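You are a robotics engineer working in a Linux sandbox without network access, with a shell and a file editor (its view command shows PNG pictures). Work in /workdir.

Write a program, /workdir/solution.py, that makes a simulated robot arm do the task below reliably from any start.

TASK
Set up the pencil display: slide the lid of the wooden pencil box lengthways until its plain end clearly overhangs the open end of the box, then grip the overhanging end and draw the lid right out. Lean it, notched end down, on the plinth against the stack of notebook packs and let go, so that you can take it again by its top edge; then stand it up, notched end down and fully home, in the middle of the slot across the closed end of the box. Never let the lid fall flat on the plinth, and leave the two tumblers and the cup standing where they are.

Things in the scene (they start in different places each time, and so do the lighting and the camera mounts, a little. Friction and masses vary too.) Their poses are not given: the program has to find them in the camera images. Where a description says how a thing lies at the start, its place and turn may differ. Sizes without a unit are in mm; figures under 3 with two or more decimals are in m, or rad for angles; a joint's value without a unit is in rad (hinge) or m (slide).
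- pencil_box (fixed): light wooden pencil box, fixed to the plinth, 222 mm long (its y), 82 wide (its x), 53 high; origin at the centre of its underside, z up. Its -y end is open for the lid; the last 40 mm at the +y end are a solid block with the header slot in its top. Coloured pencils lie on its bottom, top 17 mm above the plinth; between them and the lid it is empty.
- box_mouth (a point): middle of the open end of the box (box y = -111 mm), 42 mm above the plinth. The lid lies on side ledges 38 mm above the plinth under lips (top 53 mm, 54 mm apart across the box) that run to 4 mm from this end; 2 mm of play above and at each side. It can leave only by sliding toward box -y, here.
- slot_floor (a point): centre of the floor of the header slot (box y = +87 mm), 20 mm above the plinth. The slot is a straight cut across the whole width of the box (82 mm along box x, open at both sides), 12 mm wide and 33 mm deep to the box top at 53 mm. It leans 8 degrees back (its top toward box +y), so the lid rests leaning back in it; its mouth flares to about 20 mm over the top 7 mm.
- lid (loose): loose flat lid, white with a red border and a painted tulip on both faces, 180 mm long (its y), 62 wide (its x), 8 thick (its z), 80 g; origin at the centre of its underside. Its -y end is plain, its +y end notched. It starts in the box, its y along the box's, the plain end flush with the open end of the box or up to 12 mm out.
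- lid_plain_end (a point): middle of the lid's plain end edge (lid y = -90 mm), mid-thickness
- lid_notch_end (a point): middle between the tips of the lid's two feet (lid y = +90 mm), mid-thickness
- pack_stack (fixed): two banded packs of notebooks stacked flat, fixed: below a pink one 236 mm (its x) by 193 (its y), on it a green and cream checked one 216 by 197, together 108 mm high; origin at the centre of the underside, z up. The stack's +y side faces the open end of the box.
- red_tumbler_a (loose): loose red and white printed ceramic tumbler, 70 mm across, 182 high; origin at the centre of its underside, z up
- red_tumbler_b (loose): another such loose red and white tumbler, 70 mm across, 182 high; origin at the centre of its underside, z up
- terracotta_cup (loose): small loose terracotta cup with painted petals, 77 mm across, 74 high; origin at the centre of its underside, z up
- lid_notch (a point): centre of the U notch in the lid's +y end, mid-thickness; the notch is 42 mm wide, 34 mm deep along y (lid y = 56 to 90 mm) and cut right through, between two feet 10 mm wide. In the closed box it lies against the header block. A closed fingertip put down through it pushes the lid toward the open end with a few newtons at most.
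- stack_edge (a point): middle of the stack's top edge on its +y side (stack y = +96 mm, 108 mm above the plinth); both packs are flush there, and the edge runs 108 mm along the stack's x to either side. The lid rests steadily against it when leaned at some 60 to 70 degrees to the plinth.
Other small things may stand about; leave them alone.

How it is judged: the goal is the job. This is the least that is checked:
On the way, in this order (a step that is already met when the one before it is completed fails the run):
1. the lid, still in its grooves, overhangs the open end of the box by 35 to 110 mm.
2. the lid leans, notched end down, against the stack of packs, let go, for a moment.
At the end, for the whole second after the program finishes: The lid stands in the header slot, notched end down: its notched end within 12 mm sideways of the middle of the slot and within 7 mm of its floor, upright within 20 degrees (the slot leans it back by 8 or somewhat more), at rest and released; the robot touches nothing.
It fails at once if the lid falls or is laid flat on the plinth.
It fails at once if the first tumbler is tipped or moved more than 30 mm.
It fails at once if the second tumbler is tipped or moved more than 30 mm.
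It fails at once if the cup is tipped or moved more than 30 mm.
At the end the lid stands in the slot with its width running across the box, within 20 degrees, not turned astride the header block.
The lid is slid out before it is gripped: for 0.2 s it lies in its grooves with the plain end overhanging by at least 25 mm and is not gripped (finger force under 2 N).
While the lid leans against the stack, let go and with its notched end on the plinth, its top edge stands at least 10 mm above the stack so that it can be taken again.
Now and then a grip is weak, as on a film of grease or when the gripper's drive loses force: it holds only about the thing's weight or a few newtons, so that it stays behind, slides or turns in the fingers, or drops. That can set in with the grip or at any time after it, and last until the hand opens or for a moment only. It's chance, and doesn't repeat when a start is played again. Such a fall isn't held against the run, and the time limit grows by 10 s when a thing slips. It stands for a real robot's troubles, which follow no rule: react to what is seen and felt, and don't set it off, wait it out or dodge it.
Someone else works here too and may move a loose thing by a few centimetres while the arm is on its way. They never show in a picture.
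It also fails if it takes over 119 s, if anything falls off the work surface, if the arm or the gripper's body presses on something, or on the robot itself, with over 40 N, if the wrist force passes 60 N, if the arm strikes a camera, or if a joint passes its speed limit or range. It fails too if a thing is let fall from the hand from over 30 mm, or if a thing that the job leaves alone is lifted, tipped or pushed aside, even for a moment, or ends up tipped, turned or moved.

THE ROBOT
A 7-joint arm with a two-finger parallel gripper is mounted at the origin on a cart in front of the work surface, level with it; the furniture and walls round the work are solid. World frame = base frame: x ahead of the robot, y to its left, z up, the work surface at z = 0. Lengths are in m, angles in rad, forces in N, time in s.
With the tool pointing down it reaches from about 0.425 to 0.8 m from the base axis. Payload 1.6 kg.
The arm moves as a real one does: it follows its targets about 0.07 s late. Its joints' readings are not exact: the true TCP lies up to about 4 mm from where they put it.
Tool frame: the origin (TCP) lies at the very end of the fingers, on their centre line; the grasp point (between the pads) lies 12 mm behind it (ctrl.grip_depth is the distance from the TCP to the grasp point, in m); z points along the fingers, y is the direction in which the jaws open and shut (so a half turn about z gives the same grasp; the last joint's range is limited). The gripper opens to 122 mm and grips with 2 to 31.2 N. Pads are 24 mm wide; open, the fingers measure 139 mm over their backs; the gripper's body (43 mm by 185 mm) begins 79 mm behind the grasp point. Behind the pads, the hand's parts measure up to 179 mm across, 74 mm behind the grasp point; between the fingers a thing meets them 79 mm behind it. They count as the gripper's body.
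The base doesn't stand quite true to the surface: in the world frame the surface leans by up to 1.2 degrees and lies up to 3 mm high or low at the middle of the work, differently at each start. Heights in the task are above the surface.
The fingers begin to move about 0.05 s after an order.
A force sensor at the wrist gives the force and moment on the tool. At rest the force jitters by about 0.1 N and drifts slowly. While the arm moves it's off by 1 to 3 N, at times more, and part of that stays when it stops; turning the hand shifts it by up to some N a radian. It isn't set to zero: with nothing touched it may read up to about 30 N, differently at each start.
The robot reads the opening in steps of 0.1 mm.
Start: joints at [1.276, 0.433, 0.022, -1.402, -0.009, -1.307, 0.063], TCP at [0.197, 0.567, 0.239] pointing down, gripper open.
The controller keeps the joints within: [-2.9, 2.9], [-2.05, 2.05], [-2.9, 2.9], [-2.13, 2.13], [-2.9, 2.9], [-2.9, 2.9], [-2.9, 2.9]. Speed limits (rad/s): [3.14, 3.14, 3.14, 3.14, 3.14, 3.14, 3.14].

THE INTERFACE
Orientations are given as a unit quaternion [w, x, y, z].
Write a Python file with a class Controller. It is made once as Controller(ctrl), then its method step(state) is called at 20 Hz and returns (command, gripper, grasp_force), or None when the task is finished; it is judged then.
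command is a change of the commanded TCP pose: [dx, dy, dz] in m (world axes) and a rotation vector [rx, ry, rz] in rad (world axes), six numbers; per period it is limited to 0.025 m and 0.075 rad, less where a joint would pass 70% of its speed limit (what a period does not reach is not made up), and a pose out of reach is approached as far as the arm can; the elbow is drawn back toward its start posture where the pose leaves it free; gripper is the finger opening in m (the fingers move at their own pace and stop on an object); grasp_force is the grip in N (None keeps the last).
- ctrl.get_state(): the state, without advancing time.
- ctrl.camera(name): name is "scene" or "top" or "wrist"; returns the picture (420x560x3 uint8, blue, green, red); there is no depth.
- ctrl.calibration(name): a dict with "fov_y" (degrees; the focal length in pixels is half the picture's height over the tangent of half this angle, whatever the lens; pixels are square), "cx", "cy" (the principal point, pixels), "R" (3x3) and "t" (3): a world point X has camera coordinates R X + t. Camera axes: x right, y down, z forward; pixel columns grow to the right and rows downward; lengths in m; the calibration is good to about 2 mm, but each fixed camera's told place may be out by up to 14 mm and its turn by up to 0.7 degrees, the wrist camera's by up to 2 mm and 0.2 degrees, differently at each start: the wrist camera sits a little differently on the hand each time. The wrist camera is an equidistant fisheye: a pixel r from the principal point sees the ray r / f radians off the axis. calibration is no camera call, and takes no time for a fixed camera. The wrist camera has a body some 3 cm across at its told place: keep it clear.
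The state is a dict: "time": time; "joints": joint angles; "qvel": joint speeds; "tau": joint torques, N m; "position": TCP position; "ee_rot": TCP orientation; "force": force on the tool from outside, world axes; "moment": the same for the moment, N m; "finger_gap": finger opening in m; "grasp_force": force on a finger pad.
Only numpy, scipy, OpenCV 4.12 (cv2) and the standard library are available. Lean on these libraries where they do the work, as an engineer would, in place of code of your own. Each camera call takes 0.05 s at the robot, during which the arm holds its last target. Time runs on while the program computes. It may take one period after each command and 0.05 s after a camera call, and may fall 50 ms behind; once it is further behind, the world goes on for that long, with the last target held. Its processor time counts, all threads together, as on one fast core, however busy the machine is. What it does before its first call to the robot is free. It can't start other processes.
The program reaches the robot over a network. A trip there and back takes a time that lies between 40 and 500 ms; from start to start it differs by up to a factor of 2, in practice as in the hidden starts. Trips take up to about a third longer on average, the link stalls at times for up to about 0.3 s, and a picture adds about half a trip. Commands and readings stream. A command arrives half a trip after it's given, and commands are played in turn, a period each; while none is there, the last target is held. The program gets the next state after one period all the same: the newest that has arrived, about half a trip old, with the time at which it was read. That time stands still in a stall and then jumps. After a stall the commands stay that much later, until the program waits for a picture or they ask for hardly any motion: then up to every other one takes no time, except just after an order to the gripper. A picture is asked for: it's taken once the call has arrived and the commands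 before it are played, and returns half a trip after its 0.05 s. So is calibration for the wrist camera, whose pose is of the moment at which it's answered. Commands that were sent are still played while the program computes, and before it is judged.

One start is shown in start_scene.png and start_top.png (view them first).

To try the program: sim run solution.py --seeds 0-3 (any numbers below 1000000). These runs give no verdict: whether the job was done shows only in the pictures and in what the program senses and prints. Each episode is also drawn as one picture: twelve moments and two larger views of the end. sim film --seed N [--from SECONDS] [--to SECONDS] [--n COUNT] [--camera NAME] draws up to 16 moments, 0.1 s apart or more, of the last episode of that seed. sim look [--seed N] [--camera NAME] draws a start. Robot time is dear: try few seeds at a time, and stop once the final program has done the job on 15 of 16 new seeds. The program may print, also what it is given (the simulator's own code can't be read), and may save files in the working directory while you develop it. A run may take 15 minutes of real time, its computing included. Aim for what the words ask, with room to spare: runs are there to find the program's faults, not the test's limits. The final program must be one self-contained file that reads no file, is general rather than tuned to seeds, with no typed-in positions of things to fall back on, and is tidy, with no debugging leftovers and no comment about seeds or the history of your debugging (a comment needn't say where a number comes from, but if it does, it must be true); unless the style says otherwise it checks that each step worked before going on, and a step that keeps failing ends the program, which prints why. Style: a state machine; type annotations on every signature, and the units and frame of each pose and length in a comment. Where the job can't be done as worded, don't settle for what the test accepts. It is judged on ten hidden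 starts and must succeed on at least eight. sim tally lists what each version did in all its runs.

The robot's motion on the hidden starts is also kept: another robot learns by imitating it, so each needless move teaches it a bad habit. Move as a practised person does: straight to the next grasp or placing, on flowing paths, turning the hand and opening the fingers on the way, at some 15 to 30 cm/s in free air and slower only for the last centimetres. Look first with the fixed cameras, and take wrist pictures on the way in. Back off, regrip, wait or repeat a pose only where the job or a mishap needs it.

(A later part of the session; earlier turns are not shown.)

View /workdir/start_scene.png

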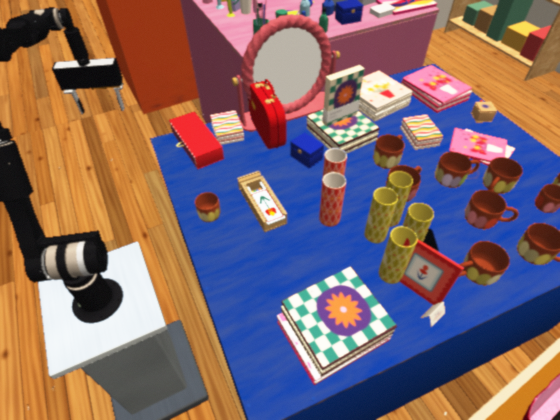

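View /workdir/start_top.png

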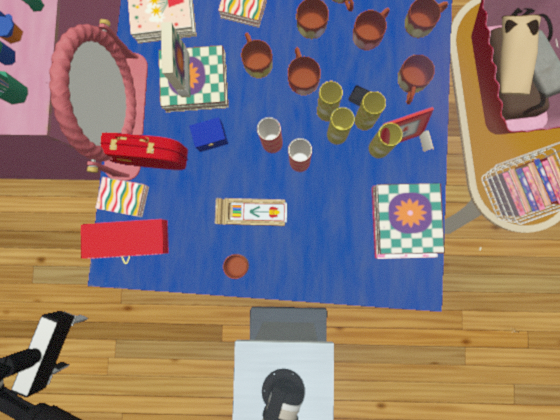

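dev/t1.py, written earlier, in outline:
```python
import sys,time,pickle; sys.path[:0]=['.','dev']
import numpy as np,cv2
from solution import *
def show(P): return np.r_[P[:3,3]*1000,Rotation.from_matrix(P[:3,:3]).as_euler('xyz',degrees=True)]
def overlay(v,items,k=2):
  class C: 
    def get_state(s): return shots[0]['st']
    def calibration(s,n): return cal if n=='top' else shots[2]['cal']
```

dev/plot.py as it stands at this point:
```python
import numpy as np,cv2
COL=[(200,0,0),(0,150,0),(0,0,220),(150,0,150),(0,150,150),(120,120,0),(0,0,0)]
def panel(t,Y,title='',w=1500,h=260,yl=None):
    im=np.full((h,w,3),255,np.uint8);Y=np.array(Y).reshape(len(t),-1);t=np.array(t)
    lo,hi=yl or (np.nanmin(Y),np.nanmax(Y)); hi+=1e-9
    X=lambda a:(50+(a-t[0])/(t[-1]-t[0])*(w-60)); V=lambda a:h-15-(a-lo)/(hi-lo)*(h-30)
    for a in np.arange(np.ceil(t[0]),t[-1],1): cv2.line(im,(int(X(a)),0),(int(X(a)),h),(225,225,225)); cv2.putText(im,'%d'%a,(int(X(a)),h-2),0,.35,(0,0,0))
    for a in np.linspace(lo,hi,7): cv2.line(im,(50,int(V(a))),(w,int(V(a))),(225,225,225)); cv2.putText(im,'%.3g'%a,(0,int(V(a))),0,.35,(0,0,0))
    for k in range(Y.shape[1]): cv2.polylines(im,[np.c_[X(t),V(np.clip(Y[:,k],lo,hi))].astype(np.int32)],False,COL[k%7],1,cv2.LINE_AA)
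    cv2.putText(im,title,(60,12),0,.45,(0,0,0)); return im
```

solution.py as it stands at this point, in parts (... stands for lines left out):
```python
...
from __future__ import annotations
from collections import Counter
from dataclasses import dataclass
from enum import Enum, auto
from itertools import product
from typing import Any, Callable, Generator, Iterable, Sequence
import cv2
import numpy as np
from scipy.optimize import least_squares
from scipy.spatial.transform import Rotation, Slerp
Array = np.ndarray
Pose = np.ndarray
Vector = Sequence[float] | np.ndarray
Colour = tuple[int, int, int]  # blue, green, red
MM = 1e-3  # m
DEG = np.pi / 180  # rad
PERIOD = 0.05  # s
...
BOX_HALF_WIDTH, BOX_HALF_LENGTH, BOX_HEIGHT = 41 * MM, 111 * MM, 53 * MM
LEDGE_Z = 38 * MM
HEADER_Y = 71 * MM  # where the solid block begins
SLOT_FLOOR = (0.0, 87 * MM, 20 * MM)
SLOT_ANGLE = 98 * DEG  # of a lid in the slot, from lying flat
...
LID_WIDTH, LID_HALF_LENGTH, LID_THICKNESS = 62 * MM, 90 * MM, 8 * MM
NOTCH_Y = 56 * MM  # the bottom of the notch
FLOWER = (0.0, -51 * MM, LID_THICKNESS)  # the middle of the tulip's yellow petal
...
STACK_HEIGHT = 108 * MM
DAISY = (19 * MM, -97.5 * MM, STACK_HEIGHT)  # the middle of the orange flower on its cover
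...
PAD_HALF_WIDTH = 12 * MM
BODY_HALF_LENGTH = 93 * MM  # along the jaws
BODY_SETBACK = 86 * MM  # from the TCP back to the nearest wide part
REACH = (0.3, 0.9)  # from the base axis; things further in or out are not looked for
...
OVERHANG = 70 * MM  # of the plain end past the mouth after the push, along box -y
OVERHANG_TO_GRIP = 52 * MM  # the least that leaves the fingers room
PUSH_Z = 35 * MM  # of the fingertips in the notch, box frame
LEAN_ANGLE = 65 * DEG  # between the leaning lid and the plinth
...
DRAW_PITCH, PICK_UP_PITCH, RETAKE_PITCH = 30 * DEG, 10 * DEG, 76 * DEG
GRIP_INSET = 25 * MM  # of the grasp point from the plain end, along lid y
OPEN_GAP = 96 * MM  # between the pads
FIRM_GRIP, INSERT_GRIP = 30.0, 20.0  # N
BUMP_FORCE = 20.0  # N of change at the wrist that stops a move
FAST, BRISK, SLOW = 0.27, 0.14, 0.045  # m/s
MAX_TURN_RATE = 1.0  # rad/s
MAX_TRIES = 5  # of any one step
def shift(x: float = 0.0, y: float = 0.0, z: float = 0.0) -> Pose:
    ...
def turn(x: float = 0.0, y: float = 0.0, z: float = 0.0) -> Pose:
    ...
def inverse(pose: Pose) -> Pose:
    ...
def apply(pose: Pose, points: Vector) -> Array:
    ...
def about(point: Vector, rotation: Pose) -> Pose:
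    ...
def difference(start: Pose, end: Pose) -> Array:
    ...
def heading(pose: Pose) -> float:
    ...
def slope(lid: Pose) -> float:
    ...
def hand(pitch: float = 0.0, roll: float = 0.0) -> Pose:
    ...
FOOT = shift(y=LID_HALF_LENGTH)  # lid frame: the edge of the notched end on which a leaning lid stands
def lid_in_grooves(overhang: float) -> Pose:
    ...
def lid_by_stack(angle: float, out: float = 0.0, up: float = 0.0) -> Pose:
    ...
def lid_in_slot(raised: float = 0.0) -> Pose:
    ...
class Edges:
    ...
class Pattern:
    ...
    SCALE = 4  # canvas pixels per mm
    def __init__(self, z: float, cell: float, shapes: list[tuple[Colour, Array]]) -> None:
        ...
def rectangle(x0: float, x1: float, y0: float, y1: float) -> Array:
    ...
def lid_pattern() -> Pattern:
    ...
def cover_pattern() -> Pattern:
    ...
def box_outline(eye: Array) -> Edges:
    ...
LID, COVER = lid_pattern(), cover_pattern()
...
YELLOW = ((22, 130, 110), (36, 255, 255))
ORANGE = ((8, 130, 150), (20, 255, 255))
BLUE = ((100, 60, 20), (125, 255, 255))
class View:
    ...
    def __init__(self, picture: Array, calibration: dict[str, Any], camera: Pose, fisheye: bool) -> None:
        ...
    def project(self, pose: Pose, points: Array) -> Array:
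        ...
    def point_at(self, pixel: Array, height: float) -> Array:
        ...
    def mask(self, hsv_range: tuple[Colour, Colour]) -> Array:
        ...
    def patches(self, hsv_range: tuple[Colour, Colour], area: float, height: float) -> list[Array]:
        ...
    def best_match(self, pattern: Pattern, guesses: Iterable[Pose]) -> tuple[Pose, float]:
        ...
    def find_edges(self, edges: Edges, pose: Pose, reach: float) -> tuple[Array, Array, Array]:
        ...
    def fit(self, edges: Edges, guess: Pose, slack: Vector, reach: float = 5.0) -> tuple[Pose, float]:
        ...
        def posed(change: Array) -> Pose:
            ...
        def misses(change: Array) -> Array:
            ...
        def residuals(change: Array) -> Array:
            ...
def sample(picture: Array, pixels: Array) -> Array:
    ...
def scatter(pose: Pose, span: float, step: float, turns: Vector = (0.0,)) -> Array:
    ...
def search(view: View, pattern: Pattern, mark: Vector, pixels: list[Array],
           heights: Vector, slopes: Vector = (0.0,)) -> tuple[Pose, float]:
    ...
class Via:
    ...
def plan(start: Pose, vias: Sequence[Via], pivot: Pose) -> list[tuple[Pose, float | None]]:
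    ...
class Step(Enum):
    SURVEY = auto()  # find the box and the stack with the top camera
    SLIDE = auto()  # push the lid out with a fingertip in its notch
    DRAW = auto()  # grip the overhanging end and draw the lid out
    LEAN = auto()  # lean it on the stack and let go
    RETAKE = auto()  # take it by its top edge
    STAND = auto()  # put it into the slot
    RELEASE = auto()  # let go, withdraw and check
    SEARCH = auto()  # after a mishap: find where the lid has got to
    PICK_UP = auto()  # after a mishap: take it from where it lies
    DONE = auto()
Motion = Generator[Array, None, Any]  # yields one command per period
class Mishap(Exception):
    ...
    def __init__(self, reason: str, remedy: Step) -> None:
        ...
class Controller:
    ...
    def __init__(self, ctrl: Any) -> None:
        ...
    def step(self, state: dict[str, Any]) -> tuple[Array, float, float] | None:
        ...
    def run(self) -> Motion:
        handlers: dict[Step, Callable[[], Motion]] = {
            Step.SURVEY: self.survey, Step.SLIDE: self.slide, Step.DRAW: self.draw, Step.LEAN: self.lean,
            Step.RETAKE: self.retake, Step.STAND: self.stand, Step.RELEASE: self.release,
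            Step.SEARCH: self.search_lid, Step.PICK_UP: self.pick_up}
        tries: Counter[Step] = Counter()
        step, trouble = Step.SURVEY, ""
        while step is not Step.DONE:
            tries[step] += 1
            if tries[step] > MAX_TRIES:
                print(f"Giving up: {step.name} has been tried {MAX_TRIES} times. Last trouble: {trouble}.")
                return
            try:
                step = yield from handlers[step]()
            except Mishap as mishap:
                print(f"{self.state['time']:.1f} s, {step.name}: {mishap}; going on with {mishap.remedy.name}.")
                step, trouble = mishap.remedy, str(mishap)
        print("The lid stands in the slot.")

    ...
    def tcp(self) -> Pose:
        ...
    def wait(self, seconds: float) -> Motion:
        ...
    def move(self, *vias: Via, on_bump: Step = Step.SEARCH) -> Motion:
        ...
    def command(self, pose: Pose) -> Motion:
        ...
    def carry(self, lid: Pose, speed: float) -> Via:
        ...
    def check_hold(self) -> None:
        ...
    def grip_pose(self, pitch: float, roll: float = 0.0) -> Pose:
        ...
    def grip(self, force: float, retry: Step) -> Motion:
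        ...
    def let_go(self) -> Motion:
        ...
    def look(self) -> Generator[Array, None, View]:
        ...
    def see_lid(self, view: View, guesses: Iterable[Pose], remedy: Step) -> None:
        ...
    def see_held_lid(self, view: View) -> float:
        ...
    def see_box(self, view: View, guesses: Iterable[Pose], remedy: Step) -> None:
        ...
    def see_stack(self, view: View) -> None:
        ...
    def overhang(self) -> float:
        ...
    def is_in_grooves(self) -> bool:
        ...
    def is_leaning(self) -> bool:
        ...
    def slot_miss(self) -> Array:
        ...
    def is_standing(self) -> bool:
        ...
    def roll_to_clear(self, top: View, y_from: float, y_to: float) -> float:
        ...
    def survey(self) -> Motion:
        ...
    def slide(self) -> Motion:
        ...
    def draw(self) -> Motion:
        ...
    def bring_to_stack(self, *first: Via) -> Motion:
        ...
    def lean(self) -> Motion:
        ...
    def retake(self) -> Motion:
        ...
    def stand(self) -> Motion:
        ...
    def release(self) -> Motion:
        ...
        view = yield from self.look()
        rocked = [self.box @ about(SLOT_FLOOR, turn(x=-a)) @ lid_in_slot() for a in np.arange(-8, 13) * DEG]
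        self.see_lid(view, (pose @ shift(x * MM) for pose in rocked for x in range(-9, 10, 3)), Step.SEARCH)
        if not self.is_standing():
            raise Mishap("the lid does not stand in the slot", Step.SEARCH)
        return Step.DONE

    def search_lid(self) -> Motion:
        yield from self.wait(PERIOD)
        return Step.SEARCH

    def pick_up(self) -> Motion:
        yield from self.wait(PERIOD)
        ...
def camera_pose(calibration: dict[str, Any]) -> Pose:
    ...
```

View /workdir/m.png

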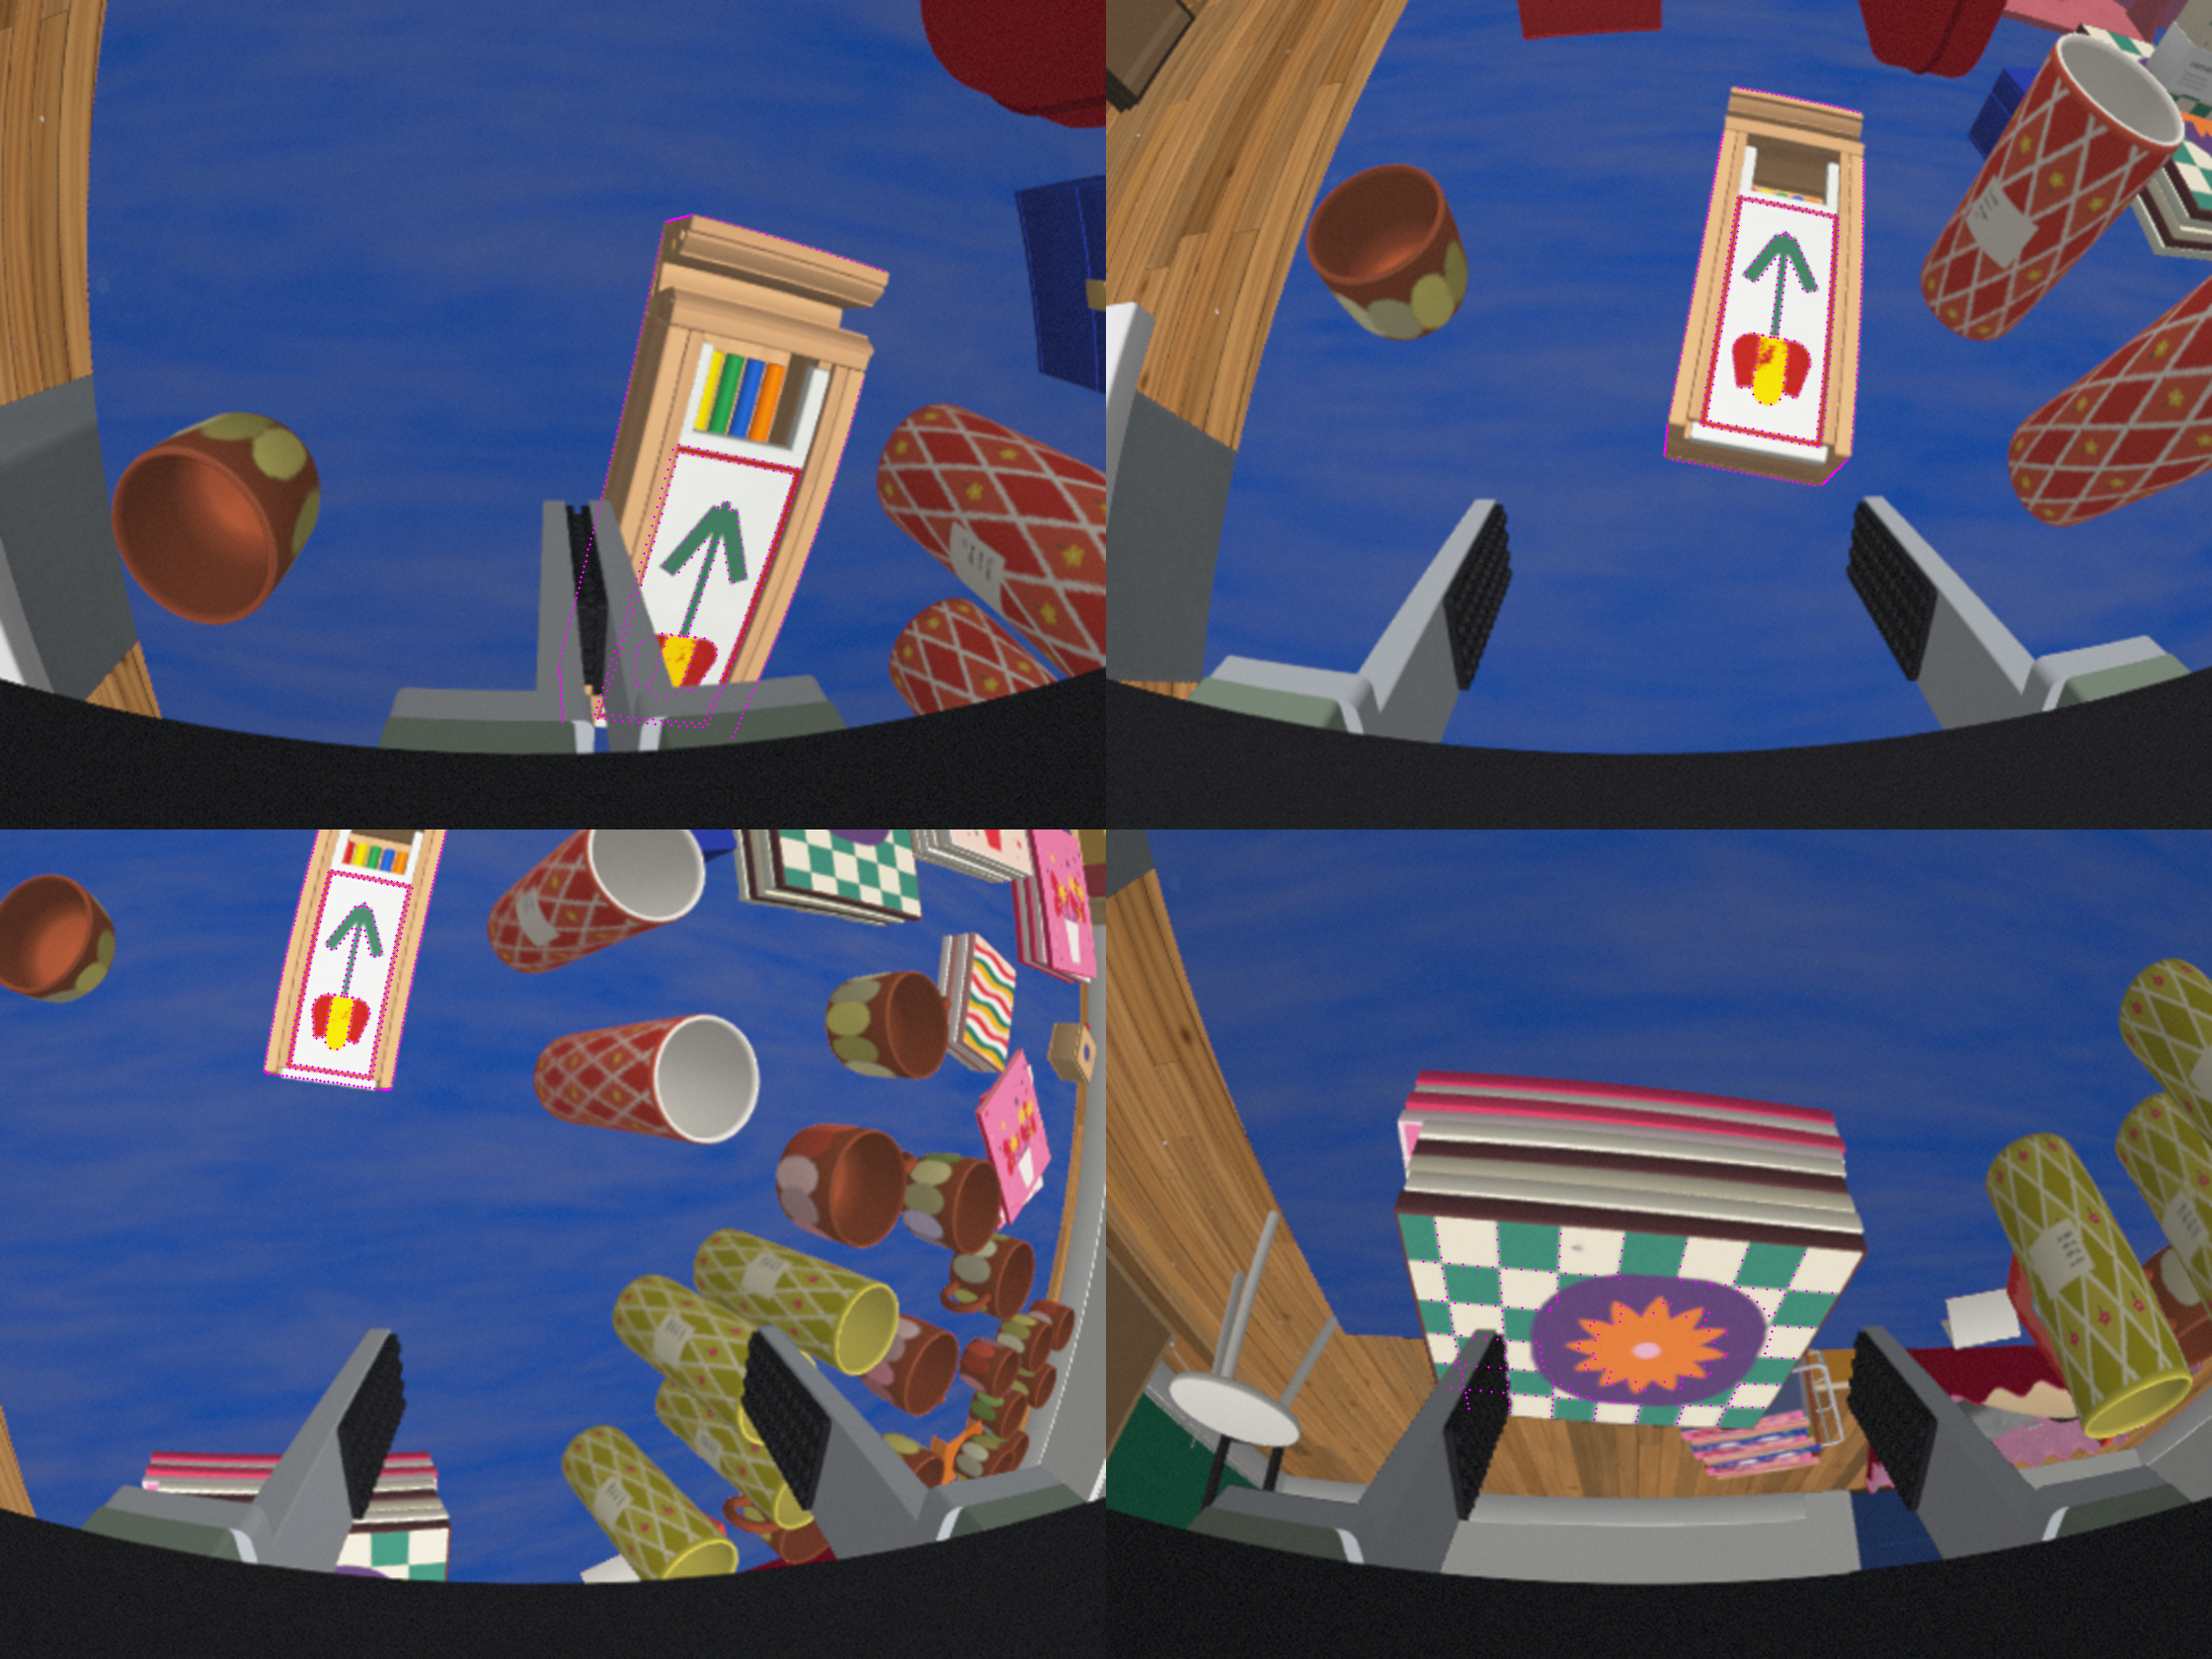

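```bash
cd /workdir; cat > dev/wrap.py <<'EOF'

# ---- development logging
import pickle as _pk
_Base=Controller
SETTLE=0.0
_REC=[]
_fit=View.fit
def _show(P): return np.round(np.r_[P[:3,3]*1000,Rotation.from_matrix(P[:3,:3]).as_euler('xyz',degrees=True)],1).tolist()
def _f(self,edges,guess,slack,reach=5.0):
    r=_fit(self,edges,guess,slack,reach)
    _REC[-1]['fits'].append(('lid' if edges is LID.edges else 'cover' if edges is COVER.edges else 'box',guess,r[0],r[1])); return r
View.fit=_f
_vi=View.__init__
def _i(self,picture,cal,camera,fisheye):
    _vi(self,picture,cal,camera,fisheye); _REC.append(dict(im=picture,cal=cal,camera=camera,fisheye=fisheye,fits=[],st=_ME[0].state,target=_ME[0].target,held=_ME[0].held,step=_ME[0].cur))
View.__init__=_i
_ME=[]
class Controller(_Base):
    def __init__(s,ctrl):
        _ME[:]=[s]; _REC.clear(); s.log=[]; s.cur=''
        for n in ['survey','slide','draw','lean','retake','stand','release','search_lid','pick_up']:
            def mk(n,f):
                def g():
                    s.cur=n; return (yield from f())
                return g
            setattr(s,n,mk(n,getattr(s,n)))
        super().__init__(ctrl)
    def look(s,*a,**k):
        yield from s.wait(SETTLE)
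        return (yield from super().look(*a,**k))
    def dump(s):
        import zlib
        key='%d_%d'%(round(s.box[0,3]*1000),round(s.box[1,3]*1000))
        import time
        n='/workdir/data/run_%d.pkl'%(time.time()*10%1e8); _pk.dump((s.log,_REC),open(n,'wb')); print('saved',n,'box',_show(s.box))
    def step(s,st):
        try: r=super().step(st)
        except Exception: s.dump(); raise
        s.log.append((st,s.target,s.gap,s.force,s.cur))
        if r is None or st['time']>110: s.dump(); return None
        return r
EOF
cat > dev/mk.sh <<'EOF'
#!/bin/bash
# mk.sh [extra python]
cat /workdir/solution.py /workdir/dev/wrap.py > /workdir/dev/dbg.py; echo "$1" >> /workdir/dev/dbg.py
EOF
chmod +x dev/mk.sh
cat > dev/an.py <<'EOF'
import sys,time,pickle,glob,os; sys.path[:0]=['.','dev']
from t1 import *
from plot import *
f=sys.argv[1] if len(sys.argv)>1 else max(glob.glob('data/run_*'),key=os.path.getmtime)
log,rec=pickle.load(open(f,'rb'))
ims=[];box=stack=None
for r in rec:
    v=View(r['im'],r['cal'],r['camera'],r['fisheye']);it=[]
    print(r['step'],round(r['st']['time'],2),'gap',round(r['st']['finger_gap']*1000,1),'F',r['st']['force'],'qv',np.abs(r['st']['qvel']).max().round(3))
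    best={}
    for n,g,P,s in r['fits']:
        if n not in best or s>best[n][2]: best[n]=(g,P,s)
    for n in ('box','cover','lid'):
        if n not in best: continue
        g,P,s=best[n]
        if n=='box': box=P
        if n=='cover': stack=P
        ex=''
        if n=='lid' and box is not None:
            ex=('stackfoot',show(inverse(stack)@P@FOOT)) if r['step'] in('lean','retake') else ('boxfoot',show(inverse(box)@P@shift(0,.09,.004)))
            if r['held'] is not None:
                T=shift(*r['st']['position']);T[:3,:3]=Rotation.from_quat(np.roll(r['st']['ee_rot'],-1)).as_matrix()
                ex=ex+('inhand',show(inverse(r['held']@FOOT)@inverse(T)@P@FOOT))
        print('    ',n,round(s,2),show(P),*ex)
        it.append((LID.edges if n=='lid' else COVER.edges if n=='cover' else box_outline(apply(inverse(g),v.camera[:3,3])),P))
    im=cv2.resize(overlay(v,it),(640,480),interpolation=cv2.INTER_AREA);cv2.putText(im,'%s %.1f'%(r['step'],r['st']['time']),(5,470),0,.6,(255,255,255));ims.append(im)
ims=ims[-16:]
c=3 if len(ims)<=9 else 4
while len(ims)%c: ims.append(ims[0]*0)
cv2.imwrite('m.png',np.vstack([np.hstack(ims[i:i+c]) for i in range(0,len(ims),c)]))
t=np.array([l[0]['time'] for l in log]);P=np.array([l[0]['position'] for l in log]);C=np.array([l[1][:3,3] for l in log]);F=np.array([l[0]['force'] for l in log])
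best=min(range(3,16),key=lambda d:np.median(np.abs(P[d:]-C[:-d]).sum(1)[np.abs(np.diff(C,axis=0)).sum(1)[:len(C)-d]>.002]));d=best;print('delay',d)
Cd=np.vstack([C[:1]]*d+[C[:-d]])
cv2.imwrite('m2.png',np.vstack([panel(t,(P-Cd)*1000,'err',w=1900,yl=(-9,9)),panel(t,P,'pos',w=1900),panel(t,F-F[0],'F',w=1900),panel(t,[[l[0]['finger_gap']*1000,l[0]['grasp_force']] for l in log],'gap',w=1900),panel(t,[l[0]['joints'] for l in log],'q',w=1900)]))
EOF
dev/mk.sh "SETTLE=1.0"; sim run dev/dbg.py --seeds 0; python3 dev/an.py
```

View /workdir/m.png

View /workdir/m2.png

```text
seed 0: ran (36.58 s, 0.46 s of it while the program computed)
  peaks (forces smoothed over 0.04 s; joint_speed as a share of its limit): {'wrist_N': 13.59, 'joint_speed': 0.47}
  printed:
    The lid stands in the slot.
    saved /workdir/data/run_92185688.pkl box [598.2, 140.6, 4.7, 0.5, -0.0, -11.2]
seed 0 drawn, picture: /workdir/pics/film_2_0.png
1 run
survey 0.19 gap 121.9 F [ 2.28  5.38 -5.16] qv 0.042
     cover 0.75 [ 531.05 -261.7     1.23    0.      0.     -7.9 ]
slide 5.15 gap 70.0 F [ 1.88  4.62 -6.06] qv 0.001
     box 0.78 [598.64 141.02   3.75   0.36  -0.13 -11.47]
     lid 0.8 [594.72 117.5   41.77  -0.06   0.42 -11.54] boxfoot [ 1.07 66.44 41.51 -0.42  0.55 -0.07]
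draw 11.13 gap 96.0 F [ 2.25  4.05 -4.23] qv 0.001
     box 0.74 [599.22 141.33   2.64   0.52  -0.13 -11.32]
     lid 0.97 [580.65  47.45  40.73   1.3    0.82 -11.11] boxfoot [ 0.08 -5.41 44.18  0.78  0.95  0.2 ]
lean 17.45 gap 61.7 F [ 1.71  3.68 -8.49] qv 0.001
     cover 0.36 [ 526.25 -260.76   -2.05   -0.26   -0.17   -7.3 ]
     lid 0.89 [ 536.21 -223.38  105.88  -70.59    0.22   -8.19] stackfoot [  5.34  68.15  23.34 -70.33   0.39  -0.89] inhand [ 0.52  0.13 -1.41 -0.59  0.33  0.1 ]
retake 22.18 gap 96.0 F [ 1.68  4.78 -4.96] qv 0.003
     lid 1.0 [ 526.55 -240.24   77.4   -60.15    0.24   -7.61] stackfoot [ -2.38  65.18   1.69 -59.89   0.41  -0.31]
stand 28.42 gap 61.8 F [ 1.67  4.69 -7.36] qv 0.017
     box 0.43 [597.45 140.42   4.37   0.56  -0.04 -11.56]
     lid 0.95 [618.57 240.15 171.99 -97.46  -0.06 -11.67] boxfoot [  0.85  94.97  76.94 -98.01  -0.02  -0.11] inhand [ 0.62 -0.78 -1.04  0.03  0.34  0.1 ]
stand 32.19 gap 61.8 F [ 3.15  4.95 -4.11] qv 0.001
     box 0.48 [598.21 140.64   4.68   0.54  -0.01 -11.22]
     lid 0.94 [615.43 232.6  115.54 -97.39  -0.05 -11.51] boxfoot [ -0.95  86.14  20.28 -97.93  -0.04  -0.29] inhand [ 0.04 -0.16  0.31  0.08 -0.05 -0.03]
release 35.14 gap 96.0 F [ 2.45  4.44 -6.83] qv 0.002
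     lid 0.95 [ 618.41  245.48  112.37 -106.58    0.24  -11.55] boxfoot [  -1.06   85.11   19.49 -107.13    0.25   -0.34]
delay 8
```

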